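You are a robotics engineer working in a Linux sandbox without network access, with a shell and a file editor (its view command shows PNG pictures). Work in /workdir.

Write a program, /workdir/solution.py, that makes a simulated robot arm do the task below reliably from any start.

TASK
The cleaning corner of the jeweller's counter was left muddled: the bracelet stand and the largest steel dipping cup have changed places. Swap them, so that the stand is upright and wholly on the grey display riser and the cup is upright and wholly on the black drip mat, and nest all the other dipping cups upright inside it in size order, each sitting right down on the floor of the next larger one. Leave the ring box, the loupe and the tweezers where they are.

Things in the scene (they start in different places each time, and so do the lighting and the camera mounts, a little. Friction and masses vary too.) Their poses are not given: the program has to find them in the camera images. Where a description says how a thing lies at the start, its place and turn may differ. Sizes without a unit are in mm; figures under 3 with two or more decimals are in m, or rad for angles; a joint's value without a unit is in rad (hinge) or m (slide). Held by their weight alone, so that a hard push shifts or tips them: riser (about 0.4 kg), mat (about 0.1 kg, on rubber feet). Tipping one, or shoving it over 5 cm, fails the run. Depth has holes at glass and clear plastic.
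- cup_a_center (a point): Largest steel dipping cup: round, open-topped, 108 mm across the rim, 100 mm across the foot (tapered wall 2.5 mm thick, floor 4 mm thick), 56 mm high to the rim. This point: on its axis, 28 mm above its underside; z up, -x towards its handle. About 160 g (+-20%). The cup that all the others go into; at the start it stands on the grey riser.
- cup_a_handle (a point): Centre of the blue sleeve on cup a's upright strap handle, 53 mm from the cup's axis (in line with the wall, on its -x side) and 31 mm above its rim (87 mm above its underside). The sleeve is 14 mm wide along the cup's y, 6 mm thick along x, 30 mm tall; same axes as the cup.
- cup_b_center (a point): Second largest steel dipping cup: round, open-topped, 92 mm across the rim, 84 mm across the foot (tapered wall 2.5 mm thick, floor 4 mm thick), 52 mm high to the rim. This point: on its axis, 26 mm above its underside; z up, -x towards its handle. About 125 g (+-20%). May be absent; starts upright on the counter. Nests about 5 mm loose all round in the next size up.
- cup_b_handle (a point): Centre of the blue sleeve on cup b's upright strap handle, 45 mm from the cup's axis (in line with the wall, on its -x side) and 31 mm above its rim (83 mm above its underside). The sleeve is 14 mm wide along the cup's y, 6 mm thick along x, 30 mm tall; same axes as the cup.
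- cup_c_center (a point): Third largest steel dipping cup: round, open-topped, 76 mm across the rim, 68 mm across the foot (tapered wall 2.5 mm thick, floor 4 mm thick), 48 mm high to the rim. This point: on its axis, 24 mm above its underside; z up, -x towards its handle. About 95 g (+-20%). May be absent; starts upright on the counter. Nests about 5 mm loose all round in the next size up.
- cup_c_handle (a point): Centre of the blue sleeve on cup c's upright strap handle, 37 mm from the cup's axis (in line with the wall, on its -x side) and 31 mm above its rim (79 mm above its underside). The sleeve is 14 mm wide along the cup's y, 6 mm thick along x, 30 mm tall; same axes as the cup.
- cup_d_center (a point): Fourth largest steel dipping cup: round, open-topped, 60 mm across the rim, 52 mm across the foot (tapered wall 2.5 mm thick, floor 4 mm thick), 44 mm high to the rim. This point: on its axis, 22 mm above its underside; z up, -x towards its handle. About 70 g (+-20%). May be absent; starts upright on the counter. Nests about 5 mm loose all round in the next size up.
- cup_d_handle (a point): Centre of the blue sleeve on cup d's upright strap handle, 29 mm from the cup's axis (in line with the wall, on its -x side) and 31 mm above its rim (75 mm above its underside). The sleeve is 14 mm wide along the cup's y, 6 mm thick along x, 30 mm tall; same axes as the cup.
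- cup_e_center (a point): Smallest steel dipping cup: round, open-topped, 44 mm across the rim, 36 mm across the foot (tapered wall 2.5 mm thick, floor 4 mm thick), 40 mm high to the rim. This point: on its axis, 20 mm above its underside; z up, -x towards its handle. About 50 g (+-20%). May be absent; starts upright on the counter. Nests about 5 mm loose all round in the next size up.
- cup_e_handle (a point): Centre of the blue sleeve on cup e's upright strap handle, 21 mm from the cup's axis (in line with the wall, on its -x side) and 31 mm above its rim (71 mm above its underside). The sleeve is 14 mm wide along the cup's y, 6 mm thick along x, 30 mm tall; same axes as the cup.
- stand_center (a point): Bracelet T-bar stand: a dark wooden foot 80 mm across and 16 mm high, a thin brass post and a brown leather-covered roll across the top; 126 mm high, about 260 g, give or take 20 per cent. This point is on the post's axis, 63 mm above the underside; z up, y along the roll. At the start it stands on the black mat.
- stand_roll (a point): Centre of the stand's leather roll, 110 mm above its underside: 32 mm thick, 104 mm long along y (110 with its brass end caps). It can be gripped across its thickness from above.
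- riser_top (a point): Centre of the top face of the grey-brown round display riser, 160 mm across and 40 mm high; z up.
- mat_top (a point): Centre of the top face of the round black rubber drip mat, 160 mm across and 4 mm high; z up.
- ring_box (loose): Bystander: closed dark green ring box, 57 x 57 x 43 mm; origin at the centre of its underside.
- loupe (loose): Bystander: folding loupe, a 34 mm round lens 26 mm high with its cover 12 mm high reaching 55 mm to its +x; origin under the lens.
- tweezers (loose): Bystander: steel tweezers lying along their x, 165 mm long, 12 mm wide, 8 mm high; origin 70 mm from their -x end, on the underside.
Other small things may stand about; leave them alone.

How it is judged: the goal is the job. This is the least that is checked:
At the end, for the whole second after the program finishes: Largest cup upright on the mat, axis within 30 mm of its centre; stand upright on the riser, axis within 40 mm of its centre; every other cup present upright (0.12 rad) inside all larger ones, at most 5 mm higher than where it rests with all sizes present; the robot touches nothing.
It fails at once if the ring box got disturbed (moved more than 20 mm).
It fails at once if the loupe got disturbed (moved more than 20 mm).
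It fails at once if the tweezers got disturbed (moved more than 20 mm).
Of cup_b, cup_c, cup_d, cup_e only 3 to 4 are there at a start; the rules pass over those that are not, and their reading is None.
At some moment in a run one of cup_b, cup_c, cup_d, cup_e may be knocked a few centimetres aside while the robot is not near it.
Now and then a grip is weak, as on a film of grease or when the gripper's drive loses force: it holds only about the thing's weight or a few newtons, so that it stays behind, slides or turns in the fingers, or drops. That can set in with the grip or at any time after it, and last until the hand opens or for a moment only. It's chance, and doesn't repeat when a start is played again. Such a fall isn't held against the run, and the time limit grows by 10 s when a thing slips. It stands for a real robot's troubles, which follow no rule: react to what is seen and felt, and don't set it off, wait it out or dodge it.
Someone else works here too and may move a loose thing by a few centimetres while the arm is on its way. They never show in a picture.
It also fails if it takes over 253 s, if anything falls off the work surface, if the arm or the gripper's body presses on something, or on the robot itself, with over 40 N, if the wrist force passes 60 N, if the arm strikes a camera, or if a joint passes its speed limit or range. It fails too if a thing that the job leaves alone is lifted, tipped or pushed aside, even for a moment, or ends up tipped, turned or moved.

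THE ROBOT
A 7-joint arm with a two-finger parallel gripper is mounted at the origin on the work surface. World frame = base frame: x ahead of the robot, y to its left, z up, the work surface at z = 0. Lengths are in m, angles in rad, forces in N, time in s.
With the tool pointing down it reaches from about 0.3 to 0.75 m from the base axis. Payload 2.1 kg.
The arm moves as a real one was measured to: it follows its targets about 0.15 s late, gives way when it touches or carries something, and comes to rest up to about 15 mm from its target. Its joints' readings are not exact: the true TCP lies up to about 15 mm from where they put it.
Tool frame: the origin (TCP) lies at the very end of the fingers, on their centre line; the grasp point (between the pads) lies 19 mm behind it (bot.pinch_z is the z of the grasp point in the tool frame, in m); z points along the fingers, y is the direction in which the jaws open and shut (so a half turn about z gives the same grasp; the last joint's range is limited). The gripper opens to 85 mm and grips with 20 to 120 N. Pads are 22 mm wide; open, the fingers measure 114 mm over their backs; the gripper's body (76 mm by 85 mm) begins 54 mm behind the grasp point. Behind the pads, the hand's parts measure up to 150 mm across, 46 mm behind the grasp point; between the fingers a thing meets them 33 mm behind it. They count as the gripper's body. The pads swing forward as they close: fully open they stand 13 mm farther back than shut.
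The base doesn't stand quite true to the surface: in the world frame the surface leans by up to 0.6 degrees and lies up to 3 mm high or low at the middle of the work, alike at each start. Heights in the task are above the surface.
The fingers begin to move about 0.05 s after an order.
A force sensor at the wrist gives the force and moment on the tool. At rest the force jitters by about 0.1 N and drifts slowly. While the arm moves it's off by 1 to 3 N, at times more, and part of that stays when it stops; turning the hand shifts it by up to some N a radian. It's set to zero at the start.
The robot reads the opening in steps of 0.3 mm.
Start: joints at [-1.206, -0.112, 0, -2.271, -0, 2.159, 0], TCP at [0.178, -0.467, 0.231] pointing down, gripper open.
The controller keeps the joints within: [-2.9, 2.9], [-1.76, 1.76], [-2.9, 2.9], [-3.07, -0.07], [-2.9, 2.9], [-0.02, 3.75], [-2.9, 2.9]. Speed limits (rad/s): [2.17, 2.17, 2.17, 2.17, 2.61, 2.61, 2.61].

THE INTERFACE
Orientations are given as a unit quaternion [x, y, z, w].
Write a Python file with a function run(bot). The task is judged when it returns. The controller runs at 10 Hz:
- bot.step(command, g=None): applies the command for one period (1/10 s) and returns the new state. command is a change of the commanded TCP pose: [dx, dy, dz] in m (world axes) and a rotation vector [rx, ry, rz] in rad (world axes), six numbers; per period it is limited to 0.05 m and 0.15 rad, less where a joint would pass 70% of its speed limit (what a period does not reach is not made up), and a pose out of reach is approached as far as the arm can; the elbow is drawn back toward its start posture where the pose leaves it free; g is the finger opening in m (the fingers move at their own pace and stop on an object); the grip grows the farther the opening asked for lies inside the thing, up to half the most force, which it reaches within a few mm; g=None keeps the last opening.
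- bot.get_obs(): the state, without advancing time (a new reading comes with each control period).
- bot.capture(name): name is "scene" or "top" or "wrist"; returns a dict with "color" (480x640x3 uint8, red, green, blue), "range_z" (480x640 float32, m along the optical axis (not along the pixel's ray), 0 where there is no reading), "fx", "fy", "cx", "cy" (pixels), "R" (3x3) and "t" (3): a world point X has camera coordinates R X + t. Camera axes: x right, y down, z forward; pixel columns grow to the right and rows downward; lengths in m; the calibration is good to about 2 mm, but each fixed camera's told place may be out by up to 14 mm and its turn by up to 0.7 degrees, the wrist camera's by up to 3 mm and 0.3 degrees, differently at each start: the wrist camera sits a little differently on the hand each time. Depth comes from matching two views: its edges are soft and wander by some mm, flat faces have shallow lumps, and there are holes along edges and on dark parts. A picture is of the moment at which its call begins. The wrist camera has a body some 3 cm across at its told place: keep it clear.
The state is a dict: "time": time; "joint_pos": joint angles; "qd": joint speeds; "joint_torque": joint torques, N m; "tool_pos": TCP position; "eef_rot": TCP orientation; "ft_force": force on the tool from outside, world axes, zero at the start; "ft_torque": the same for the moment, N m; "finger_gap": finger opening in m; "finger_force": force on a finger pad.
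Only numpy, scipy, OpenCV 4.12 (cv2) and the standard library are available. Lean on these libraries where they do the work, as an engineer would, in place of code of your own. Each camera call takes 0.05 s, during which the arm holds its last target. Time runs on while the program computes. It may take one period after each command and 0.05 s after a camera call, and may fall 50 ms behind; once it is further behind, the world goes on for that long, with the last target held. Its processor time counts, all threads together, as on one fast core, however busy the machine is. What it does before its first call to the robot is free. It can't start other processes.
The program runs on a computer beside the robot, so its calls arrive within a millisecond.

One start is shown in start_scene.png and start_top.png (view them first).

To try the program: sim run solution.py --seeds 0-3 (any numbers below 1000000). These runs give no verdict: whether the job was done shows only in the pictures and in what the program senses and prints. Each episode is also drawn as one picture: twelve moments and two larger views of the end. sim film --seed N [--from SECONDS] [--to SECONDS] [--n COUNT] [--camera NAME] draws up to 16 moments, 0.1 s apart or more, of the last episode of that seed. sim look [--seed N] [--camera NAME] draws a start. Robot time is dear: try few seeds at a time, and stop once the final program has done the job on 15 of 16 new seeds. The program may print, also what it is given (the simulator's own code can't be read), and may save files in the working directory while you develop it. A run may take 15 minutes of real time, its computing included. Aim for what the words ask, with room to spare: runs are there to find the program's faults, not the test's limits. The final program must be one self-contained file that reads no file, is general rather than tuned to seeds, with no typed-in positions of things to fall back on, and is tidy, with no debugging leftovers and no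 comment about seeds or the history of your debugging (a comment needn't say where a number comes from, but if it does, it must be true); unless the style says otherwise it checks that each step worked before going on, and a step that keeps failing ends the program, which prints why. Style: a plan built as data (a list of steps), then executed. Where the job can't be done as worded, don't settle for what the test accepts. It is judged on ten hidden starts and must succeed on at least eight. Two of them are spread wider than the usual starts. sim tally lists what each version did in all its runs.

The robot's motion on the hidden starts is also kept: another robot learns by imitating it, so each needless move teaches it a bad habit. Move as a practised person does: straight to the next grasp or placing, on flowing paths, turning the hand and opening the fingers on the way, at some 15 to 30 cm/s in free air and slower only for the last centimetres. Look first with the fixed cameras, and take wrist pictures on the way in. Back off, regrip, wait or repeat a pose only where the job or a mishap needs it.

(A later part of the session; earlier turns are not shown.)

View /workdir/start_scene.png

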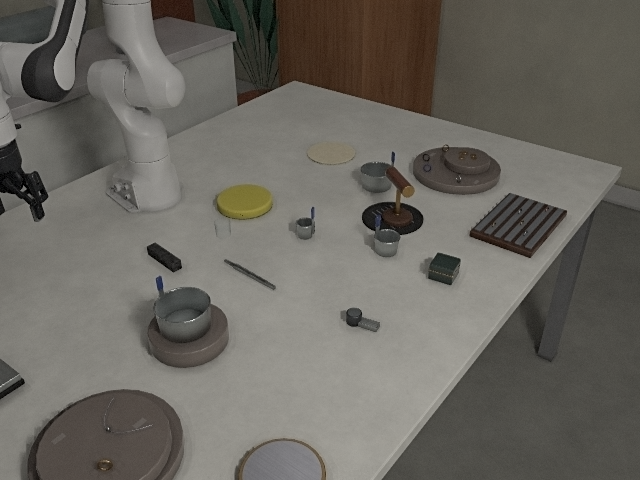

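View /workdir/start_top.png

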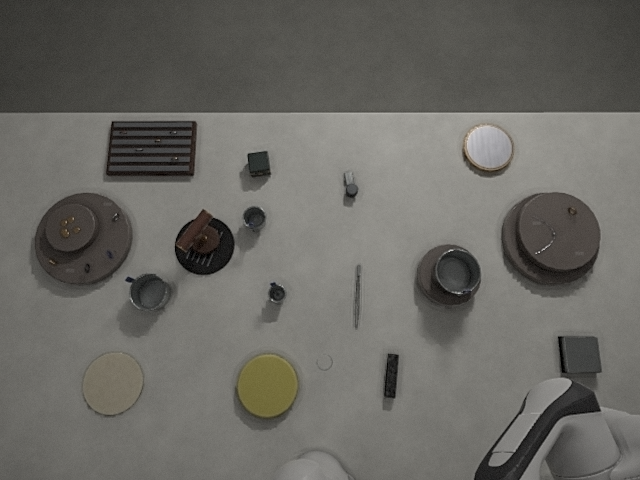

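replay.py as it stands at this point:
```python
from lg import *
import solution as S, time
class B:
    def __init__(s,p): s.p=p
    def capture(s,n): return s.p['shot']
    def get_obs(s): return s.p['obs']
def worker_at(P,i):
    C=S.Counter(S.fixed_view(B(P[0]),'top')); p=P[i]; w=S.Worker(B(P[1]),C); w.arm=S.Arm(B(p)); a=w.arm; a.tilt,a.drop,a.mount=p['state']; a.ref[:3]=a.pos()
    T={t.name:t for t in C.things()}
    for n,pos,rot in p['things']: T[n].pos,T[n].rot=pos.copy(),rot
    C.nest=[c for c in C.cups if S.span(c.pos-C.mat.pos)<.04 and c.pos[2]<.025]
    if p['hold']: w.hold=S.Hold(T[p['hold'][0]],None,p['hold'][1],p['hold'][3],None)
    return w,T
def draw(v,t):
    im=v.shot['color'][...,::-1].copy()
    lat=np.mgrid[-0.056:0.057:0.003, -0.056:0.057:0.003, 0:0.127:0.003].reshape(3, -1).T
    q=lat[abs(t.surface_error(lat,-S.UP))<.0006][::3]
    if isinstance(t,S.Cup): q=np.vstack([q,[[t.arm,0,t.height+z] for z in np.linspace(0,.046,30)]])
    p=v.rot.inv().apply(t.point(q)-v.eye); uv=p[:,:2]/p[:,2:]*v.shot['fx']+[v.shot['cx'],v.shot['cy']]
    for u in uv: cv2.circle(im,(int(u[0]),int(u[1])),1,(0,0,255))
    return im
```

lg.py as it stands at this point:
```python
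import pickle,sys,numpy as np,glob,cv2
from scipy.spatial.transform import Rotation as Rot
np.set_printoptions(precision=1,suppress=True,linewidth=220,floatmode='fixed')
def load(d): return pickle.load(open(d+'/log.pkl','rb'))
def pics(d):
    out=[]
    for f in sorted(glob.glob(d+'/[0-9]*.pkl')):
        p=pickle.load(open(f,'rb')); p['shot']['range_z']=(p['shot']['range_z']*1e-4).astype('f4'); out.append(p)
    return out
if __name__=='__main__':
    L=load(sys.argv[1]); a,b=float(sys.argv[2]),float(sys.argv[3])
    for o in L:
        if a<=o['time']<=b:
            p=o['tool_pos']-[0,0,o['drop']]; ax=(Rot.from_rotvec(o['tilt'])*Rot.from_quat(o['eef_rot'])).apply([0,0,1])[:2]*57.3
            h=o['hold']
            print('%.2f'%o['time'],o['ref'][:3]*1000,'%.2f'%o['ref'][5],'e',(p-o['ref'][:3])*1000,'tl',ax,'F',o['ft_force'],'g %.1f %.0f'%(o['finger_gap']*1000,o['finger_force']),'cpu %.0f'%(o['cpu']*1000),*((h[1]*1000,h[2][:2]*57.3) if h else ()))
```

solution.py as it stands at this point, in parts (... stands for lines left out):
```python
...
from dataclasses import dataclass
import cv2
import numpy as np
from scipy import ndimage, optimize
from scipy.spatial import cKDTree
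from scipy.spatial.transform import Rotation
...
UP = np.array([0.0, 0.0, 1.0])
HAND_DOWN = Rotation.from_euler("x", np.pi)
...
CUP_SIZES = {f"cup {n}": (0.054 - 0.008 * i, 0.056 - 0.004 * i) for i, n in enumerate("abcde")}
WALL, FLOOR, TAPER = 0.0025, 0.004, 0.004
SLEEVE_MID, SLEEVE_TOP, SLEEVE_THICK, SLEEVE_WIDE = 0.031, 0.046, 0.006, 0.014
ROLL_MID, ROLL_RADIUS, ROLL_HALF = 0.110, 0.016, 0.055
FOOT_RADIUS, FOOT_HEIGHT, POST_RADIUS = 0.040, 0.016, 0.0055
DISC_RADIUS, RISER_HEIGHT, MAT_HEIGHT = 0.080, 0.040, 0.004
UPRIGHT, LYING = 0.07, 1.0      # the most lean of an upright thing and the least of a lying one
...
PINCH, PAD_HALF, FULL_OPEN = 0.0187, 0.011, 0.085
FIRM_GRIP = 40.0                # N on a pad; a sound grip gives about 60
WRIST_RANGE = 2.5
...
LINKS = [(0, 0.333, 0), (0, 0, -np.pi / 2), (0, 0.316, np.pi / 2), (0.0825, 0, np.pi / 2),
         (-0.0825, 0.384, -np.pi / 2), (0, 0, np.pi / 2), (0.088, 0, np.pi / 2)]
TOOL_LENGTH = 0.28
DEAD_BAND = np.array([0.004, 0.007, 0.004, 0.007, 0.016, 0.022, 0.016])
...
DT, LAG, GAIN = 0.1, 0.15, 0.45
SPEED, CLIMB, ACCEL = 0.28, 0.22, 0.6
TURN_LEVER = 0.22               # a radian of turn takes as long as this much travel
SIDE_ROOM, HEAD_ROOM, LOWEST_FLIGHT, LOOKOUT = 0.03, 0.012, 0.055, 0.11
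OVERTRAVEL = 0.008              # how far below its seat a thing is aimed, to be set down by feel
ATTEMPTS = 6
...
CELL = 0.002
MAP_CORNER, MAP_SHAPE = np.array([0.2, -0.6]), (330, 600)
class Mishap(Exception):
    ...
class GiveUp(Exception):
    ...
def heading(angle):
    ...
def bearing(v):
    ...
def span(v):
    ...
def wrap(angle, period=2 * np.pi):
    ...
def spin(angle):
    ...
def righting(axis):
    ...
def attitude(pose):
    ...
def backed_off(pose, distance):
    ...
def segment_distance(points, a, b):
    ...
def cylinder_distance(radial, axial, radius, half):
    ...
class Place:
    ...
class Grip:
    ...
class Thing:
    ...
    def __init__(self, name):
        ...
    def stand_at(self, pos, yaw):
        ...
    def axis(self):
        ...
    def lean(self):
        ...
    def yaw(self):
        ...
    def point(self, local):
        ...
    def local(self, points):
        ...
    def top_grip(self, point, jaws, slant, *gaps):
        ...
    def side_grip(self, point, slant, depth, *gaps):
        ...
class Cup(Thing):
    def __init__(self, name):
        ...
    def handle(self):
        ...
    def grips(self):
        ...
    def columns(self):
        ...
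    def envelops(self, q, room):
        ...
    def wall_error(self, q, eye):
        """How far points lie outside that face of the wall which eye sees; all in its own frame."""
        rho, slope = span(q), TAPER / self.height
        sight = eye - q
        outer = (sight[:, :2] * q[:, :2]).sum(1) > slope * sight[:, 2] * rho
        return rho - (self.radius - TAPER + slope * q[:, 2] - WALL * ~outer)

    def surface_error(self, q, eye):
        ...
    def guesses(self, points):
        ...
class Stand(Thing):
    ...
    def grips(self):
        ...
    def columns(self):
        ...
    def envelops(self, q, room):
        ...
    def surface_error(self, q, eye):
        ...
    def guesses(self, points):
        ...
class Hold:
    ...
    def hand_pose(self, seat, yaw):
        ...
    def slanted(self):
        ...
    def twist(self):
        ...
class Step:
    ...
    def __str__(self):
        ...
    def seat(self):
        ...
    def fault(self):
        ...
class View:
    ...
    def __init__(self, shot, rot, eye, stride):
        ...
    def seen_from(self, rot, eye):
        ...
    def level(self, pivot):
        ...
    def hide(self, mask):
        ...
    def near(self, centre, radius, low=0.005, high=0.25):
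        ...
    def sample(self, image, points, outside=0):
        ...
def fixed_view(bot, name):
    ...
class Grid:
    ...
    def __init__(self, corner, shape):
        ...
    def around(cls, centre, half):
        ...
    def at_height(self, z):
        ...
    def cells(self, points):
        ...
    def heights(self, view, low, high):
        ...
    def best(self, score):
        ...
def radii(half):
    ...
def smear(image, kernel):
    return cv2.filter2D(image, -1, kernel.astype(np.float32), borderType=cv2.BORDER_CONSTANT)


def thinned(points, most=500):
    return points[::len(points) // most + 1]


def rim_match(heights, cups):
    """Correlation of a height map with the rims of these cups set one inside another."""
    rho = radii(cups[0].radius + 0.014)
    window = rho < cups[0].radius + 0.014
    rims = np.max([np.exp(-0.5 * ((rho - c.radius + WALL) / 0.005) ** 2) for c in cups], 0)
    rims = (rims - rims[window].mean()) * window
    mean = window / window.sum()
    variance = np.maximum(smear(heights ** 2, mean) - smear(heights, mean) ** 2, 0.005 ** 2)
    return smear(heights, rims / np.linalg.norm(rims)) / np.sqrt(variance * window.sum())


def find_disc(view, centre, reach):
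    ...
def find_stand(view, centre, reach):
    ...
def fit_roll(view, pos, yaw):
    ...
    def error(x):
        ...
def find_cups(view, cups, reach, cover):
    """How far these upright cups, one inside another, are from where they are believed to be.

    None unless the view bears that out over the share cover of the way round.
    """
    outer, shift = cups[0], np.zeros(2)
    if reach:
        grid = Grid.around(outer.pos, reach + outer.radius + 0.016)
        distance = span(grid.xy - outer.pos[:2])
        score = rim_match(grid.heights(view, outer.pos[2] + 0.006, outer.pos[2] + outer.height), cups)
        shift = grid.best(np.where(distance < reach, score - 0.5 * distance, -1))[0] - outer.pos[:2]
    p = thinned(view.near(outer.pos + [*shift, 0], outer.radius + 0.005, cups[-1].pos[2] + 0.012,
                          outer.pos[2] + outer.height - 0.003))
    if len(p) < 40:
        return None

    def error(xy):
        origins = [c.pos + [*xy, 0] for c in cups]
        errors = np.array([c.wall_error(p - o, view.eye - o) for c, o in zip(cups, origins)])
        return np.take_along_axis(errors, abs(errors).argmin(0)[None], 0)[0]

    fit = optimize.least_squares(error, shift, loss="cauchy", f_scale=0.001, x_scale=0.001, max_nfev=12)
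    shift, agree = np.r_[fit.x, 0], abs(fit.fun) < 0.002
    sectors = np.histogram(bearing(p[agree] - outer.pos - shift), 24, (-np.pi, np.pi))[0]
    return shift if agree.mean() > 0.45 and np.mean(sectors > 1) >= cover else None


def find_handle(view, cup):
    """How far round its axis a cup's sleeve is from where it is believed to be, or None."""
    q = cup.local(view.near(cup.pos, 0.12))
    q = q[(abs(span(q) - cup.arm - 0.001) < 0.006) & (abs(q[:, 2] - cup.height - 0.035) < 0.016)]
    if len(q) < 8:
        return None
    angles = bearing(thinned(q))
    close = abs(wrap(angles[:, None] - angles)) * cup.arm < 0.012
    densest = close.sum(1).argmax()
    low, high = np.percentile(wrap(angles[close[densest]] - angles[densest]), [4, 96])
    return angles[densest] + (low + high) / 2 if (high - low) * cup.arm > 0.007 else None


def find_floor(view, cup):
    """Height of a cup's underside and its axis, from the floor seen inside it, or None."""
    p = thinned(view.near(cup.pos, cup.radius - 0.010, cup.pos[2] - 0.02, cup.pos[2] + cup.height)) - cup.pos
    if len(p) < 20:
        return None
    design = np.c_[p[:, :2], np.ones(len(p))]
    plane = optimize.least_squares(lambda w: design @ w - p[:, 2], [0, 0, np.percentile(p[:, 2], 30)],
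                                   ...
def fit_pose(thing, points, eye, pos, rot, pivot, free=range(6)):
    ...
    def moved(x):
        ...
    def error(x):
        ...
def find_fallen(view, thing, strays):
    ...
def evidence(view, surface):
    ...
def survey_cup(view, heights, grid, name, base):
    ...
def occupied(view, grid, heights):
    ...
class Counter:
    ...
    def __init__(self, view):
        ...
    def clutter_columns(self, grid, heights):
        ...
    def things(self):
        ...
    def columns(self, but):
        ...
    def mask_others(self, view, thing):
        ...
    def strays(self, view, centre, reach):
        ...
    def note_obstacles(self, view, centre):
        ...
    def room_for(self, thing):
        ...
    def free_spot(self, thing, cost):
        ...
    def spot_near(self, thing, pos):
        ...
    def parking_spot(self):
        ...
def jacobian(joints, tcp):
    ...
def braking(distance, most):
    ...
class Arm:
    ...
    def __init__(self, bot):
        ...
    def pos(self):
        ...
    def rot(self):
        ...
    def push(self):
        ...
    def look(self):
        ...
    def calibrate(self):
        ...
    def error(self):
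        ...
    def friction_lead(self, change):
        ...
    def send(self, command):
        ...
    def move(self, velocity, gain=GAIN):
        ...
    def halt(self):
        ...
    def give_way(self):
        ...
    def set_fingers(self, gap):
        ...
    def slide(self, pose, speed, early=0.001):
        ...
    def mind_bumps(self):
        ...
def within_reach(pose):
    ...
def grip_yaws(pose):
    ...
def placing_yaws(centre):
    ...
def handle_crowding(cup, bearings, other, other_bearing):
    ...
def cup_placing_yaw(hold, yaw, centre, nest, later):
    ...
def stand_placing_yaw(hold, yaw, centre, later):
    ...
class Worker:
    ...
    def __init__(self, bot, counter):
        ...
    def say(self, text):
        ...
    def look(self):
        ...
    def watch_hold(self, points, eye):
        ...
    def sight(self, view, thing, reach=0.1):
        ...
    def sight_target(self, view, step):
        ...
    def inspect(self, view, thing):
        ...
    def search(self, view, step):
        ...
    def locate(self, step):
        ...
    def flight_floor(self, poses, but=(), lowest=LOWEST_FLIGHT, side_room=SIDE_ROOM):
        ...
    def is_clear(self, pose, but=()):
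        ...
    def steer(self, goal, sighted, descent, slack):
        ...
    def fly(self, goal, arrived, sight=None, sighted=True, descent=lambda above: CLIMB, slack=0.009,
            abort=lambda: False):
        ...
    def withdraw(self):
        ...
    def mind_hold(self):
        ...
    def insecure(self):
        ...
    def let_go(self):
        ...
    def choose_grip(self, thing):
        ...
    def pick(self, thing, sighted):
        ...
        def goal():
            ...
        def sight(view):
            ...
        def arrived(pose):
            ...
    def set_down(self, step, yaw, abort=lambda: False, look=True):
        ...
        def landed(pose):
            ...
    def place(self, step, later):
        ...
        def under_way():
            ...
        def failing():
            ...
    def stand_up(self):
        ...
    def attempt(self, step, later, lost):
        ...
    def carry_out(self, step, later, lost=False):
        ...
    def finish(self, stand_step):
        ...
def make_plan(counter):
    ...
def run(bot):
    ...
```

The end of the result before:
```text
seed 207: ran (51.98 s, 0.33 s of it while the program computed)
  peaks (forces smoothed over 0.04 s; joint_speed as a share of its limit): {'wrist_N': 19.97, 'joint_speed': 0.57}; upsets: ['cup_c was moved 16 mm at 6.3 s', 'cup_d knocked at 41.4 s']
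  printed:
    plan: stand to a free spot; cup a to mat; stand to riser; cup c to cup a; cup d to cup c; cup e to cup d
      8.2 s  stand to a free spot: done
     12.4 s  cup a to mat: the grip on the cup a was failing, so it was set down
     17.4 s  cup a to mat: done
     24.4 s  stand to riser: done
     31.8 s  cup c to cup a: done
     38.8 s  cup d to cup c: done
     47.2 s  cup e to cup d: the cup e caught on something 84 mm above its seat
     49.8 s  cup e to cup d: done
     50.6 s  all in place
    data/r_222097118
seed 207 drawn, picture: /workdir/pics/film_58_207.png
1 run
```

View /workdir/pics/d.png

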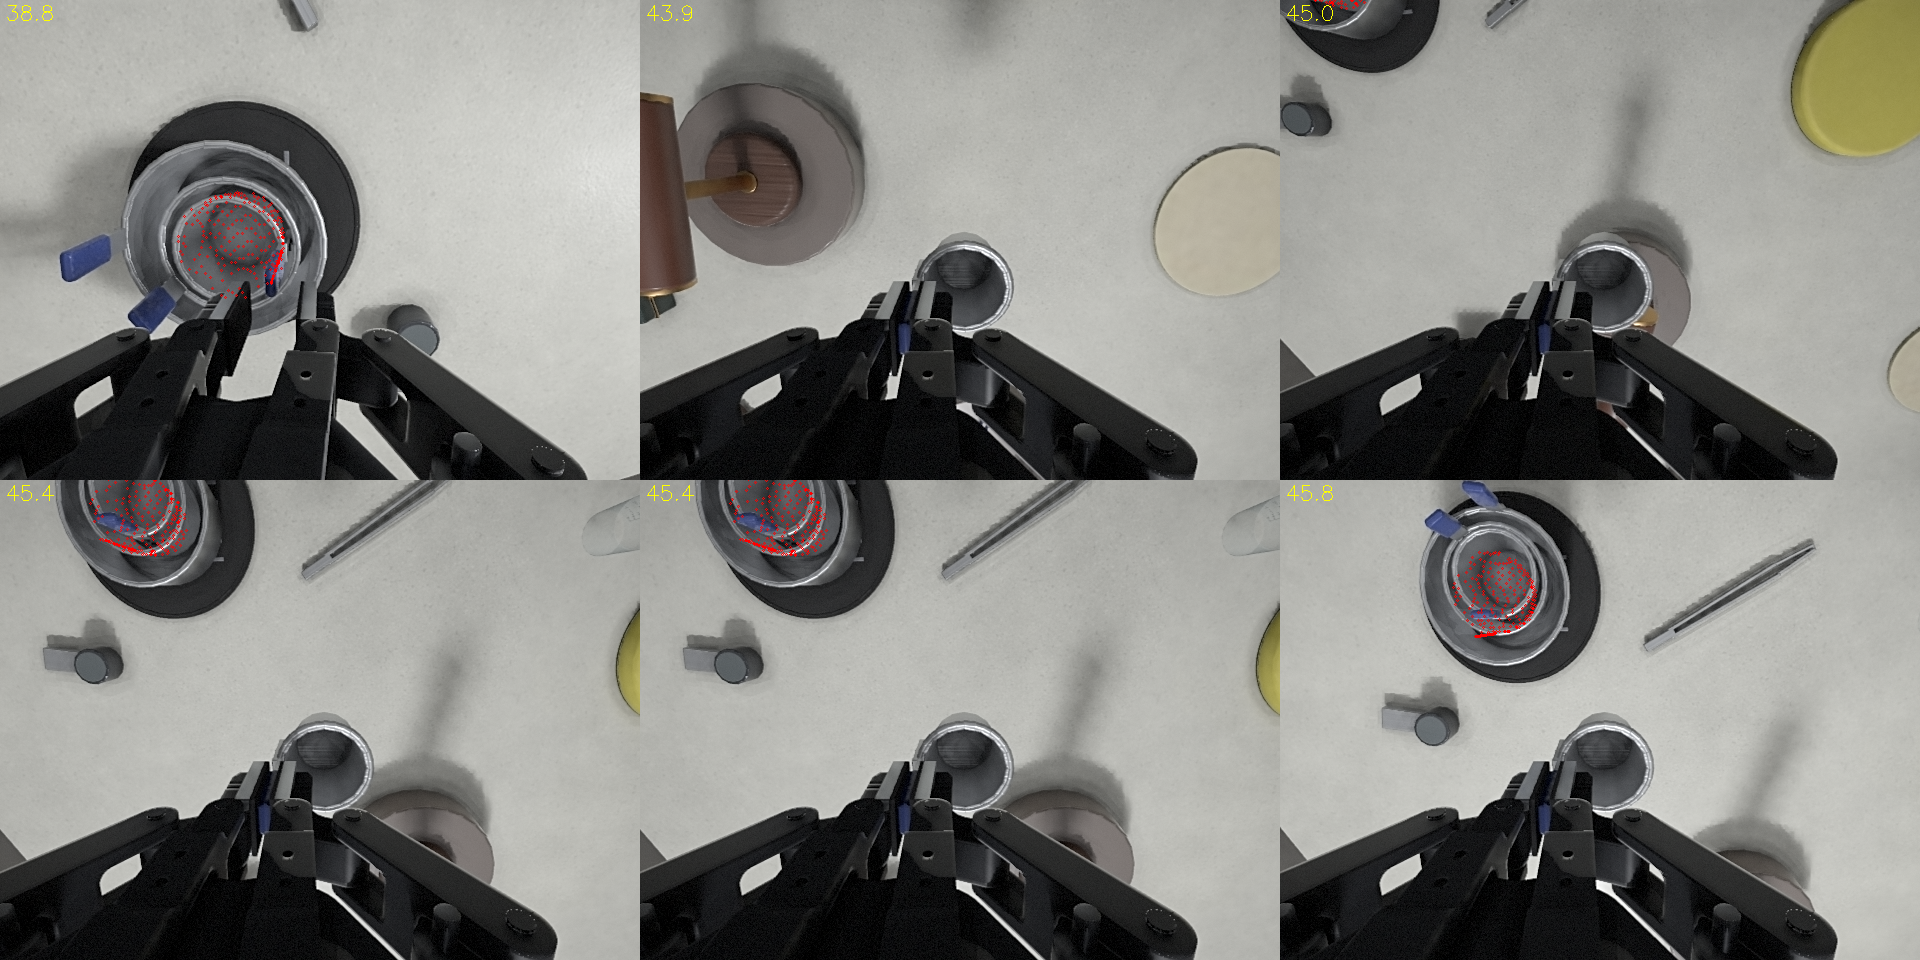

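```bash
cd /workdir && cp solution.py v2.py && python3 - <<'P'
s=open('solution.py').read()
def rep(a,b):
    global s
    assert s.count(a)==1,a
    s=s.replace(a,b)
rep('''        outer = (sight[:, :2] * q[:, :2]).sum(1) > slope * sight[:, 2] * rho
        return rho - (self.radius - TAPER + slope * q[:, 2] - WALL * ~outer)
''','''        outer = sight[..., 0] * q[..., 0] + sight[..., 1] * q[..., 1] > slope * sight[..., 2] * rho
        return rho - (self.radius - TAPER + slope * q[..., 2] - WALL * ~outer)
''')
rep('''    shift, agree = np.r_[fit.x, 0], abs(fit.fun) < 0.002
    sectors = np.histogram(bearing(p[agree] - outer.pos - shift), 24, (-np.pi, np.pi))[0]
    return shift if agree.mean() > 0.45 and np.mean(sectors > 1) >= cover else None
''','''    shift, agree = np.r_[fit.x, 0], abs(fit.fun) < 0.002
    return shift if agree.mean() > 0.45 and share_round(p[agree] - outer.pos - shift) >= cover else None


def find_slid(view, nest):
    """Places of the nested cups, outermost first, with those moved that the view shows to have slid."""
    lattice = Grid.around(np.zeros(2), 0.0201).at_height(0.0).reshape(-1, 3)
    shifts = np.vstack([np.zeros(3), lattice[span(lattice) < 0.02]])
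    p = view.near(nest[0].pos, nest[0].radius + 0.02, nest[-1].pos[2] + 0.012, nest[0].pos[2] + nest[0].height - 0.003)
    places = []
    for outer, cup in zip([None, *nest], nest):
        origins = cup.pos + shifts
        q = thinned(p, 400) - origins[:, None]
        on_wall = abs(cup.wall_error(q, (view.eye - origins)[:, None])) < 0.0015
        votes = on_wall.sum(1)
        if outer:
            votes[1:] *= span(origins[1:] - places[-1]) < outer.radius - cup.radius
        best = votes.argmax()
        slid = votes[best] > 1.6 * votes[0] + 10 and share_round(q[best, on_wall[best]]) > 0.4
        DBG.append((cup.name[-1], int(votes[0]), int(votes[best]), round(share_round(q[best, on_wall[best]]),2), (shifts[best,:2]*1000).round().tolist(), '***'*int(slid)))
        places.append(origins[best * slid])
        p = p[cup.wall_error(p - places[-1], view.eye - places[-1]) < -0.002]
    return places
DBG=[]
''')
rep('''def rim_match(''','''def share_round(points):
    """The share of the way round the z axis that these points cover."""
    return np.mean(np.histogram(bearing(points), 24, (-np.pi, np.pi))[0] > 1)


def rim_match(''')
open('solution.py','w').write(s)
P
cat > t6.py <<'P'
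from replay import *
span=S.span
for d in sys.argv[1:]:
    P=pics(d); print(d)
    C0=S.Counter(S.fixed_view(B(P[0]),'top'))
    for i,p in enumerate(P):
        if p['name']!='wrist' or not p['things'] or not p['hold'] or p['hold'][0] in('stand','cup a'): continue
        T=dict((n,q) for n,q,r in p['things']); a=T['cup a']
        if span(p['obs']['tool_pos']-a)>0.2 or sum(span(q-a)<.03 for n,q in T.items() if n!=p['hold'][0])<2: continue
        w,_=worker_at(P,i); w.hold.askew=False; w.watch_hold=lambda *a:0
        v=w.look(); N=[c for c in w.counter.nest if c.name!=p['hold'][0]]
        sh=S.find_cups(v,N,0.06,0.3)
        if sh is not None:
            for c in N: c.pos=c.pos+sh
        S.DBG.clear(); t=time.process_time(); S.find_slid(v,N); t=time.process_time()-t
        print('%.1f z%.0f %2.0fms'%(p['obs']['time'],p['obs']['tool_pos'][2]*1000,t*1000),None if sh is None else sh[:2]*1000,*S.DBG)
P
python3 t6.py data/r_222097118 data/r_221594444 data/r_221626716 | tr -d "',"
```

```text
data/r_222097118
34.9 z67  1ms None (a 0 1 np.float64(0.0) [-17.0 7.0] ) (c 0 0 np.float64(0.0) [0.0 0.0] )
35.2 z134  5ms [0.7 1.6] (a 211 211 np.float64(0.38) [0.0 0.0] ) (c 164 164 np.float64(0.38) [0.0 0.0] )
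35.6 z182  4ms [-0.5 -0.8] (a 116 116 np.float64(0.38) [0.0 0.0] ) (c 162 162 np.float64(0.29) [0.0 0.0] )
35.9 z201  6ms [-0.7 -0.5] (a 128 128 np.float64(0.46) [0.0 0.0] ) (c 231 231 np.float64(0.46) [0.0 0.0] )
36.3 z194  6ms [ 0.3 -0.1] (a 130 130 np.float64(0.62) [0.0 0.0] ) (c 174 174 np.float64(0.5) [0.0 0.0] )
36.6 z184  5ms [0.2 0.3] (a 129 129 np.float64(0.58) [0.0 0.0] ) (c 141 141 np.float64(0.67) [0.0 0.0] )
37.0 z157  5ms [0.4 0.2] (a 121 121 np.float64(0.54) [0.0 0.0] ) (c 125 125 np.float64(0.5) [0.0 0.0] )
37.3 z115  4ms [1.1 0.2] (a 180 180 np.float64(0.54) [0.0 0.0] ) (c 57 58 np.float64(0.25) [1.0 1.0] )
45.4 z216  9ms [-0.5  0.7] (a 123 123 np.float64(0.62) [0.0 0.0] ) (c 46 110 np.float64(0.58) [-5.0 -7.0] ***) (d 60 201 np.float64(0.5) [-9.0 -11.0] ***)
45.8 z202  9ms [-0.7 -1.2] (a 114 114 np.float64(0.79) [0.0 0.0] ) (c 37 107 np.float64(0.62) [-9.0 -3.0] ***) (d 35 97 np.float64(0.46) [-9.0 -9.0] ***)
46.1 z201  9ms [-0.9 -0.7] (a 131 131 np.float64(0.92) [0.0 0.0] ) (c 39 102 np.float64(0.88) [-5.0 -7.0] ***) (d 28 222 np.float64(1.0) [-9.0 -11.0] ***)
46.5 z193 10ms [-0.4 -0.6] (a 107 107 np.float64(0.79) [0.0 0.0] ) (c 43 105 np.float64(0.75) [-5.0 -7.0] ***) (d 25 212 np.float64(1.0) [-7.0 -11.0] ***)
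46.8 z181  9ms [ 0.3 -0.1] (a 133 133 np.float64(0.71) [0.0 0.0] ) (c 39 94 np.float64(0.71) [-5.0 -7.0] ***) (d 34 158 np.float64(0.83) [-9.0 -11.0] ***)
47.5 z170  8ms [-0.6 -0.6] (a 109 116 np.float64(0.62) [1.0 1.0] ) (c 34 86 np.float64(0.62) [-3.0 -5.0] ***) (d 119 136 np.float64(0.71) [-1.0 -1.0] )
47.8 z170  8ms [-0.4 -0.9] (a 109 127 np.float64(0.62) [1.0 1.0] ) (c 35 79 np.float64(0.58) [-3.0 -5.0] ***) (d 115 122 np.float64(0.71) [-1.0 -1.0] )
48.2 z120 10ms [1.0 0.5] (a 158 164 np.float64(0.62) [1.0 1.0] ) (c 47 106 np.float64(0.54) [-3.0 -5.0] ***) (d 142 204 np.float64(0.58) [-1.0 -1.0] )
data/r_221594444
35.1 z206  6ms [1.0 0.2] (a 164 164 np.float64(0.79) [0.0 0.0] ) (c 28 249 np.float64(1.0) [-11.0 -5.0] ***)
35.4 z205  6ms [1.6 0.7] (a 146 146 np.float64(0.58) [0.0 0.0] ) (c 15 216 np.float64(0.83) [-13.0 -5.0] ***)
35.8 z200  5ms None (a 112 112 np.float64(0.5) [0.0 0.0] ) (c 14 148 np.float64(0.71) [-11.0 -5.0] ***)
36.1 z154  6ms [1.5 0.8] (a 128 128 np.float64(0.5) [0.0 0.0] ) (c 32 268 np.float64(0.58) [-13.0 -5.0] ***)
36.5 z115  7ms [-0.2  1.1] (a 212 212 np.float64(0.58) [0.0 0.0] ) (c 49 210 np.float64(0.42) [-7.0 -9.0] ***)
41.2 z70  9ms [ 0.9 -3.3] (a 237 237 np.float64(0.42) [0.0 0.0] ) (c 70 157 np.float64(0.42) [1.0 -5.0] ***) (d 251 251 np.float64(0.5) [0.0 0.0] )
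41.5 z131 10ms [-0.4 -0.5] (a 116 116 np.float64(0.79) [0.0 0.0] ) (c 62 112 np.float64(0.75) [-1.0 -3.0] ***) (d 280 280 np.float64(0.88) [0.0 0.0] )
41.9 z174 10ms [-0.3 -0.2] (a 126 126 np.float64(0.75) [0.0 0.0] ) (c 53 114 np.float64(0.79) [-1.0 -3.0] ***) (d 242 242 np.float64(0.92) [0.0 0.0] )
42.2 z199 11ms [-0.3  0.5] (a 121 121 np.float64(0.83) [0.0 0.0] ) (c 54 99 np.float64(0.75) [-1.0 -3.0] ***) (d 282 282 np.float64(1.0) [0.0 0.0] )
42.6 z199  9ms [0.2 1.0] (a 119 119 np.float64(0.67) [0.0 0.0] ) (c 67 90 np.float64(0.71) [1.0 -5.0] ) (d 188 188 np.float64(1.0) [0.0 0.0] )
42.9 z174  8ms [-0.1  0.7] (a 126 126 np.float64(0.67) [0.0 0.0] ) (c 58 86 np.float64(0.71) [1.0 -3.0] ) (d 139 139 np.float64(0.75) [0.0 0.0] )
43.5 z167  8ms [0.3 0.3] (a 127 127 np.float64(0.58) [0.0 0.0] ) (c 61 89 np.float64(0.58) [1.0 -5.0] ) (d 132 132 np.float64(0.71) [0.0 0.0] )
43.8 z173  9ms [-0.0 -0.1] (a 127 127 np.float64(0.71) [0.0 0.0] ) (c 86 125 np.float64(0.67) [1.0 -5.0] ) (d 109 109 np.float64(0.71) [0.0 0.0] )
44.2 z126  8ms [ 0.7 -0.7] (a 123 123 np.float64(0.5) [0.0 0.0] ) (c 76 100 np.float64(0.58) [-1.0 -3.0] ) (d 79 130 np.float64(0.54) [-3.0 -1.0] )
data/r_221626716
37.9 z210  6ms [1.0 1.3] (a 70 133 np.float64(0.54) [-3.0 7.0] ***) (b 145 145 np.float64(0.75) [0.0 0.0] )
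38.3 z212  5ms [-1.3 -1.4] (a 41 109 np.float64(0.42) [-5.0 5.0] ***) (b 144 144 np.float64(0.71) [0.0 0.0] )
38.6 z206  6ms [-0.1  0.0] (a 85 98 np.float64(0.33) [-3.0 7.0] ) (b 249 249 np.float64(0.58) [0.0 0.0] )
39.0 z188  5ms [ 0.3 -0.4] (a 96 99 np.float64(0.54) [1.0 1.0] ) (b 164 164 np.float64(0.46) [0.0 0.0] )
39.3 z131  6ms [1.3 0.3] (a 139 139 np.float64(0.54) [0.0 0.0] ) (b 168 168 np.float64(0.42) [0.0 0.0] )
44.3 z180 10ms [2.2 3.4] (a 94 99 np.float64(0.29) [-7.0 13.0] ) (b 57 128 np.float64(0.46) [-5.0 5.0] ***) (c 182 182 np.float64(0.75) [0.0 0.0] )
44.7 z195  8ms [-1.0 -0.8] (a 70 86 np.float64(0.33) [-11.0 9.0] ) (b 55 121 np.float64(0.5) [-7.0 3.0] ***) (c 175 175 np.float64(0.67) [0.0 0.0] )
45.0 z202  7ms [-1.1 -1.0] (a 44 82 np.float64(0.33) [1.0 17.0] ) (b 79 95 np.float64(0.33) [-3.0 7.0] ) (c 162 162 np.float64(0.58) [0.0 0.0] )
45.4 z201  8ms [-0.5 -0.6] (a 47 50 np.float64(0.33) [7.0 17.0] ) (b 83 83 np.float64(0.5) [0.0 0.0] ) (c 226 226 np.float64(0.71) [0.0 0.0] )
45.7 z162  7ms [ 0.7 -0.1] (a 55 55 np.float64(0.46) [0.0 0.0] ) (b 87 87 np.float64(0.54) [0.0 0.0] ) (c 148 148 np.float64(0.54) [0.0 0.0] )
46.1 z120  7ms [0.4 0.5] (a 111 111 np.float64(0.58) [0.0 0.0] ) (b 103 106 np.float64(0.42) [-1.0 1.0] ) (c 50 50 np.float64(0.25) [0.0 0.0] )
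50.4 z62 11ms [1.7 2.0] (a 210 210 np.float64(0.33) [0.0 0.0] ) (b 49 67 np.float64(0.29) [-1.0 -1.0] ) (c 103 103 np.float64(0.33) [0.0 0.0] ) (d 153 156 np.float64(0.5) [-1.0 -1.0] )
50.7 z127 13ms [-1.9 -0.7] (a 84 84 np.float64(0.42) [0.0 0.0] ) (b 41 48 np.float64(0.38) [-1.0 -1.0] ) (c 66 151 np.float64(0.54) [-7.0 -1.0] ***) (d 194 194 np.float64(0.75) [0.0 0.0] )
51.1 z182 12ms [-1.4 -1.0] (a 70 77 np.float64(0.46) [1.0 1.0] ) (b 34 38 np.float64(0.38) [-1.0 -1.0] ) (c 68 113 np.float64(0.5) [-5.0 -5.0] ) (d 297 297 np.float64(1.0) [0.0 0.0] )
51.4 z196 13ms [-0.2 -0.7] (a 59 72 np.float64(0.46) [1.0 1.0] ) (b 50 52 np.float64(0.5) [-1.0 -1.0] ) (c 65 99 np.float64(0.38) [-7.0 3.0] ) (d 252 252 np.float64(1.0) [0.0 0.0] )
51.8 z203 12ms [-0.8 -0.5] (a 59 60 np.float64(0.67) [1.0 1.0] ) (b 36 39 np.float64(0.33) [-3.0 7.0] ) (c 56 119 np.float64(0.5) [-5.0 -5.0] ***) (d 168 168 np.float64(0.75) [0.0 0.0] )
52.1 z192 10ms [ 0.5 -0.7] (a 64 65 np.float64(0.67) [1.0 1.0] ) (b 64 64 np.float64(0.46) [0.0 0.0] ) (c 51 66 np.float64(0.38) [-7.0 1.0] ) (d 194 194 np.float64(0.79) [0.0 0.0] )
52.5 z170 10ms [0.4 0.1] (a 74 76 np.float64(0.67) [1.0 1.0] ) (b 75 75 np.float64(0.5) [0.0 0.0] ) (c 56 57 np.float64(0.33) [-7.0 3.0] ) (d 181 181 np.float64(0.67) [0.0 0.0] )
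52.8 z121 10ms [0.8 0.3] (a 107 107 np.float64(0.67) [0.0 0.0] ) (b 91 93 np.float64(0.5) [-1.0 -1.0] ) (c 89 97 np.float64(0.33) [-7.0 1.0] ) (d 110 110 np.float64(0.38) [0.0 0.0] )
```

```bash
cd /workdir && python3 - <<'P'
s=open('solution.py').read()
a=s.index('def find_slid'); b=s.index('def find_handle')
s=s[:a]+'''def find_slide(view, cup):
    """How far the innermost cup of a nest has slid within the others, or None if the view shows no slide."""
    lattice = Grid.around(np.zeros(2), 0.021).at_height(0.0).reshape(-1, 3)
    shifts = np.vstack([np.zeros(3), lattice])
    p = thinned(view.near(cup.pos, cup.radius + 0.015, cup.pos[2] + 0.012, cup.pos[2] + cup.height - 0.003))
    q = p - cup.pos - shifts[:, None]
    on_wall = abs(cup.wall_error(q, view.eye - cup.pos - shifts[:, None])) < 0.0015
    votes = on_wall.sum(1)
    best = votes.argmax()
    slid = votes[best] > 1.4 * votes[0] + 10 and share_round(q[best, on_wall[best]]) > 0.45
    DBG.append((cup.name[-1], int(votes[0]), int(votes[best]), float(round(share_round(q[best, on_wall[best]]),2)), (shifts[best,:2]*1000).round().tolist(), '***'*int(slid)))
    return shifts[best] if slid else None
DBG=[]


'''+s[b:]
open('solution.py','w').write(s)
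P
sed -i 's/S.find_slid(v,N)/S.find_slide(v,N[-1])/' t6.py
for d in $(ls -t data | grep r_ | head -10); do python3 t6.py data/$d 2>&1 | tr -d "'," > /tmp/$d.txt & done; wait; for d in $(ls -t data | grep r_ | head -10); do echo $d $(wc -l < /tmp/$d.txt) $(tail -1 /tmp/$d.txt | grep -i error); grep -v "\[-\?[01].0 -\?[01].0\] *)" /tmp/$d.txt | tail -n +2 | head -30; done
```

```text
r_222097118 17
37.0 z157  2ms [0.4 0.2] (c 63 71 0.29 [-17.0 -9.0] )
37.3 z115  6ms [1.1 0.2] (c 47 228 0.33 [-17.0 -9.0] )
45.4 z216  4ms [-0.5  0.7] (d 85 158 0.5 [-9.0 -11.0] ***)
45.8 z202  3ms [-0.7 -1.2] (d 63 224 0.96 [-9.0 -11.0] ***)
46.1 z201  4ms [-0.9 -0.7] (d 56 162 0.92 [-9.0 -11.0] ***)
46.5 z193  3ms [-0.4 -0.6] (d 41 152 1.0 [-7.0 -11.0] ***)
46.8 z181  4ms [ 0.3 -0.1] (d 56 228 0.83 [-9.0 -11.0] ***)
48.2 z120  5ms [1.0 0.5] (d 79 133 0.42 [-13.0 -3.0] )
r_221771864 14
37.6 z206  4ms [1.2 0.5] (c 17 134 0.67 [-11.0 -7.0] ***)
38.0 z205  4ms [1.4 0.6] (c 12 152 0.67 [-11.0 -7.0] ***)
38.3 z201  2ms None (c 11 103 0.62 [-11.0 -5.0] ***)
38.7 z179  5ms None (c 26 177 0.62 [-11.0 -5.0] ***)
39.0 z134  3ms [1.6 1.5] (c 12 117 0.29 [11.0 11.0] )
43.6 z70  4ms [ 0.6 -3.0] (d 30 226 0.42 [5.0 1.0] )
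46.0 z147  3ms [-0.3 -0.3] (d 103 116 0.5 [-11.0 -3.0] )
r_221770379 13
42.5 z136  4ms [0.1 0.4] (c 80 101 0.42 [11.0 7.0] )
r_221767943 13
45.5 z199  1ms None (d 0 21 0.21 [9.0 13.0] )
45.8 z199  2ms [-1.1 -0.1] (d 66 76 0.38 [15.0 1.0] )
46.2 z189  3ms [ 0.2 -0.4] (d 69 92 0.42 [15.0 -3.0] )
46.5 z176  4ms [-0.1 -0.4] (d 94 120 0.38 [-17.0 3.0] )
46.9 z133  3ms [0.8 0.1] (d 40 199 0.42 [-17.0 5.0] )
r_221626716 20
46.1 z120  2ms [0.4 0.5] (c 24 77 0.42 [-5.0 -9.0] )
50.4 z62  4ms [1.7 2.0] (d 151 153 0.46 [-11.0 1.0] )
r_221594444 15
35.1 z206  5ms [1.0 0.2] (c 14 132 0.67 [-11.0 -5.0] ***)
35.4 z205  5ms [1.6 0.7] (c 11 155 0.71 [-13.0 -5.0] ***)
35.8 z200  2ms None (c 8 109 0.67 [-11.0 -5.0] ***)
36.1 z154  2ms [1.5 0.8] (c 7 102 0.29 [9.0 13.0] )
36.5 z115  4ms [-0.2  1.1] (c 13 147 0.29 [9.0 13.0] )
41.2 z70  4ms [ 0.9 -3.3] (d 66 212 0.46 [5.0 -1.0] ***)
44.2 z126  2ms [ 0.7 -0.7] (d 44 67 0.5 [-3.0 -1.0] )
r_221405034 10
73.1 z161  2ms [ 0.4 -0.7] (c 54 63 0.46 [1.0 3.0] )
73.5 z116  5ms [0.5 0.5] (c 23 162 0.46 [-15.0 7.0] ***)
r_221398094 14
58.5 z204  2ms None (b 47 54 0.25 [-7.0 -5.0] )
59.5 z127  3ms [0.5 1.0] (b 21 98 0.46 [-13.0 -3.0] ***)
r_221382960 26
46.5 z70  4ms None (b 139 295 0.25 [3.0 1.0] )
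46.9 z134  5ms [ 1.1 -7.5] (b 24 232 0.42 [3.0 7.0] )
47.2 z182  5ms [-0.2 -7.3] (b 32 207 0.5 [3.0 7.0] ***)
47.6 z205  5ms [-0.6 -7.7] (b 42 178 0.42 [5.0 5.0] )
48.3 z219  2ms None (b 19 168 0.21 [1.0 -5.0] )
54.3 z133  1ms None (b 0 18 0.08 [-9.0 -3.0] )
54.7 z188  0ms None (b 0 2 0.04 [-19.0 -11.0] )
55.4 z205  2ms [-5.1 -9.1] (b 16 68 0.29 [-9.0 5.0] )
62.0 z198  1ms None (d 0 36 0.21 [-19.0 3.0] )
62.3 z204  1ms [-2.1 -3.2] (d 8 41 0.25 [13.0 -7.0] )
62.7 z188  3ms [0.5 1.4] (d 75 83 0.38 [-15.0 11.0] )
63.4 z125  2ms [0.8 0.8] (d 39 77 0.29 [-17.0 7.0] )
r_221379821 16
47.7 z204  1ms None (b 0 8 0.04 [5.0 9.0] )
48.4 z205  2ms [1.4 0.1] (b 6 49 0.29 [-9.0 -1.0] )
48.7 z187  4ms [ 0.7 -1.1] (b 11 101 0.46 [-9.0 -1.0] ***)
49.1 z131  3ms [0.4 0.9] (b 1 134 0.33 [-9.0 -3.0] )
56.9 z145  4ms [ 0.5 -0.2] (c 62 90 0.42 [-7.0 15.0] )
62.9 z197  1ms [-1.2  0.4] (d 3 23 0.17 [-5.0 -9.0] )
63.6 z201  5ms [ 1.7 -3.0] (d 119 143 0.46 [-3.0 3.0] )
```

```bash
cd /workdir && python3 - <<'P'
s=open('solution.py').read()
s=s.replace("    DBG.append((cup.name[-1],","""    vis=[float(round(1-view.sample(view.hidden,(cup.pos+sh+np.c_[cup.radius*heading(np.arange(24)*np.pi/12),np.full(24,cup.height-.015)])[None],outside=1).mean(),2)) for sh in (0,shifts[best])]
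    DBG.append((cup.name[-1], vis,""")
open('solution.py','w').write(s)
P
for d in $(ls -t data | grep r_ | head -10); do python3 t6.py data/$d 2>&1 | tr -d "'," > /tmp/$d.txt & done; wait; for d in $(ls -t data | grep r_ | head -10); do echo $d; grep -v "\[-\?[01].0 -\?[01].0\] *)" /tmp/$d.txt | tail -n +2 | head -30; done; grep -l "" /dev/null; for d in 221382960 221379821; do python3 - <<P
from lg import *
print([ (round(o['time'],1),o['hold'][0]) for i,o in enumerate(load('data/r_$d')) if o['hold'] and i%15==0])
P
done
```

```text
r_222097118
37.0 z157  3ms [0.4 0.2] (c [0.5400000214576721 0.5799999833106995] 63 71 0.29 [-17.0 -9.0] )
37.3 z115  5ms [1.1 0.2] (c [0.17000000178813934 0.4399999976158142] 47 228 0.33 [-17.0 -9.0] )
45.4 z216  4ms [-0.5  0.7] (d [0.7900000214576721 0.6100000143051147] 85 158 0.5 [-9.0 -11.0] ***)
45.8 z202  5ms [-0.7 -1.2] (d [1.0 1.0] 63 224 0.96 [-9.0 -11.0] ***)
46.1 z201  4ms [-0.9 -0.7] (d [1.0 1.0] 56 162 0.92 [-9.0 -11.0] ***)
46.5 z193  3ms [-0.4 -0.6] (d [0.7799999713897705 0.9599999785423279] 41 152 1.0 [-7.0 -11.0] ***)
46.8 z181  5ms [ 0.3 -0.1] (d [0.6800000071525574 0.7900000214576721] 56 228 0.83 [-9.0 -11.0] ***)
48.2 z120  5ms [1.0 0.5] (d [0.46000000834465027 0.6200000047683716] 79 133 0.42 [-13.0 -3.0] )
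r_221771864
37.6 z206  5ms [1.2 0.5] (c [1.0 1.0] 17 134 0.67 [-11.0 -7.0] ***)
38.0 z205  5ms [1.4 0.6] (c [0.75 0.7599999904632568] 12 152 0.67 [-11.0 -7.0] ***)
38.3 z201  3ms None (c [0.6600000262260437 0.6700000166893005] 11 103 0.62 [-11.0 -5.0] ***)
38.7 z179  5ms None (c [0.5699999928474426 0.6200000047683716] 26 177 0.62 [-11.0 -5.0] ***)
39.0 z134  4ms [1.6 1.5] (c [0.5 0.5] 12 117 0.29 [11.0 11.0] )
43.6 z70  4ms [ 0.6 -3.0] (d [0.41999998688697815 0.46000000834465027] 30 226 0.42 [5.0 1.0] )
46.0 z147  4ms [-0.3 -0.3] (d [0.5799999833106995 0.5799999833106995] 103 116 0.5 [-11.0 -3.0] )
r_221770379
42.5 z136  5ms [0.1 0.4] (c [0.5400000214576721 0.5400000214576721] 80 101 0.42 [11.0 7.0] )
r_221767943
45.5 z199  1ms None (d [0.0 0.17000000178813934] 0 21 0.21 [9.0 13.0] )
45.8 z199  2ms [-1.1 -0.1] (d [0.3799999952316284 0.46000000834465027] 66 76 0.38 [15.0 1.0] )
46.2 z189  4ms [ 0.2 -0.4] (d [0.5799999833106995 0.5799999833106995] 69 92 0.42 [15.0 -3.0] )
46.5 z176  6ms [-0.1 -0.4] (d [0.6200000047683716 0.6200000047683716] 94 120 0.38 [-17.0 3.0] )
46.9 z133  5ms [0.8 0.1] (d [0.38999998569488525 0.5799999833106995] 40 199 0.42 [-17.0 5.0] )
r_221626716
46.1 z120  3ms [0.4 0.5] (c [0.23000000417232513 0.3799999952316284] 24 77 0.42 [-5.0 -9.0] )
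50.4 z62  4ms [1.7 2.0] (d [0.4300000071525574 0.5400000214576721] 151 153 0.46 [-11.0 1.0] )
r_221594444
35.1 z206  3ms [1.0 0.2] (c [1.0 1.0] 14 132 0.67 [-11.0 -5.0] ***)
35.4 z205  5ms [1.6 0.7] (c [0.75 0.7900000214576721] 11 155 0.71 [-13.0 -5.0] ***)
35.8 z200  3ms None (c [0.6200000047683716 0.6700000166893005] 8 109 0.67 [-11.0 -5.0] ***)
36.1 z154  3ms [1.5 0.8] (c [0.5099999904632568 0.5400000214576721] 7 102 0.29 [9.0 13.0] )
36.5 z115  4ms [-0.2  1.1] (c [0.5400000214576721 0.5400000214576721] 13 147 0.29 [9.0 13.0] )
41.2 z70  4ms [ 0.9 -3.3] (d [0.46000000834465027 0.5] 66 212 0.46 [5.0 -1.0] ***)
44.2 z126  2ms [ 0.7 -0.7] (d [0.5400000214576721 0.550000011920929] 44 67 0.5 [-3.0 -1.0] )
r_221405034
73.1 z161  2ms [ 0.4 -0.7] (c [0.5400000214576721 0.5] 54 63 0.46 [1.0 3.0] )
73.5 z116  6ms [0.5 0.5] (c [0.3400000035762787 0.5] 23 162 0.46 [-15.0 7.0] ***)
r_221398094
58.5 z204  2ms None (b [0.2199999988079071 0.3100000023841858] 47 54 0.25 [-7.0 -5.0] )
59.5 z127  4ms [0.5 1.0] (b [0.03999999910593033 0.49000000953674316] 21 98 0.46 [-13.0 -3.0] ***)
r_221382960
46.5 z70  4ms None (b [0.11999999731779099 0.09000000357627869] 139 295 0.25 [3.0 1.0] )
46.9 z134  5ms [ 1.1 -7.5] (b [0.8299999833106995 0.8299999833106995] 24 232 0.42 [3.0 7.0] )
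47.2 z182  4ms [-0.2 -7.3] (b [1.0 1.0] 32 207 0.5 [3.0 7.0] ***)
47.6 z205  6ms [-0.6 -7.7] (b [1.0 1.0] 42 178 0.42 [5.0 5.0] )
48.3 z219  2ms None (b [0.23999999463558197 0.17000000178813934] 19 168 0.21 [1.0 -5.0] )
54.3 z133  1ms None (b [0.0 0.0] 0 18 0.08 [-9.0 -3.0] )
54.7 z188  1ms None (b [0.0 0.0] 0 2 0.04 [-19.0 -11.0] )
55.4 z205  2ms [-5.1 -9.1] (b [0.17000000178813934 0.33000001311302185] 16 68 0.29 [-9.0 5.0] )
62.0 z198  1ms None (d [0.0 0.17000000178813934] 0 36 0.21 [-19.0 3.0] )
62.3 z204  1ms [-2.1 -3.2] (d [0.09000000357627869 0.36000001430511475] 8 41 0.25 [13.0 -7.0] )
62.7 z188  4ms [0.5 1.4] (d [0.5400000214576721 0.5799999833106995] 75 83 0.38 [-15.0 11.0] )
63.4 z125  2ms [0.8 0.8] (d [0.41999998688697815 0.5400000214576721] 39 77 0.29 [-17.0 7.0] )
r_221379821
47.7 z204  1ms None (b [0.0 0.03999999910593033] 0 8 0.04 [5.0 9.0] )
48.4 z205  2ms [1.4 0.1] (b [0.28999999165534973 0.36000001430511475] 6 49 0.29 [-9.0 -1.0] )
48.7 z187  5ms [ 0.7 -1.1] (b [0.41999998688697815 0.49000000953674316] 11 101 0.46 [-9.0 -1.0] ***)
49.1 z131  3ms [0.4 0.9] (b [0.30000001192092896 0.4000000059604645] 1 134 0.33 [-9.0 -3.0] )
56.9 z145  3ms [ 0.5 -0.2] (c [0.5 0.5199999809265137] 62 90 0.42 [-7.0 15.0] )
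62.9 z197  1ms [-1.2  0.4] (d [0.09000000357627869 0.11999999731779099] 3 23 0.17 [-5.0 -9.0] )
63.6 z201  4ms [ 1.7 -3.0] (d [0.6200000047683716 0.6200000047683716] 119 143 0.46 [-3.0 3.0] )
[(5.3, 'stand'), (7.0, 'stand'), (13.3, 'cup a'), (16.6, 'cup a'), (18.4, 'cup a'), (23.1, 'stand'), (24.8, 'stand'), (29.6, 'cup b'), (31.1, 'cup b'), (32.9, 'cup b'), (37.7, 'cup d'), (46.3, 'cup d'), (48.1, 'cup d'), (49.8, 'cup d'), (54.6, 'cup d'), (56.3, 'cup d'), (61.1, 'cup e'), (62.8, 'cup e')]
[(5.3, 'stand'), (7.0, 'stand'), (13.3, 'cup a'), (16.5, 'cup a'), (18.1, 'cup a'), (19.8, 'cup a'), (24.6, 'stand'), (26.2, 'stand'), (27.9, 'stand'), (35.9, 'cup b'), (37.5, 'cup b'), (39.2, 'cup b'), (43.9, 'cup c'), (47.1, 'cup c'), (48.9, 'cup c'), (55.2, 'cup d'), (56.9, 'cup d'), (61.7, 'cup e'), (63.4, 'cup e'), (65.0, 'cup e')]
```

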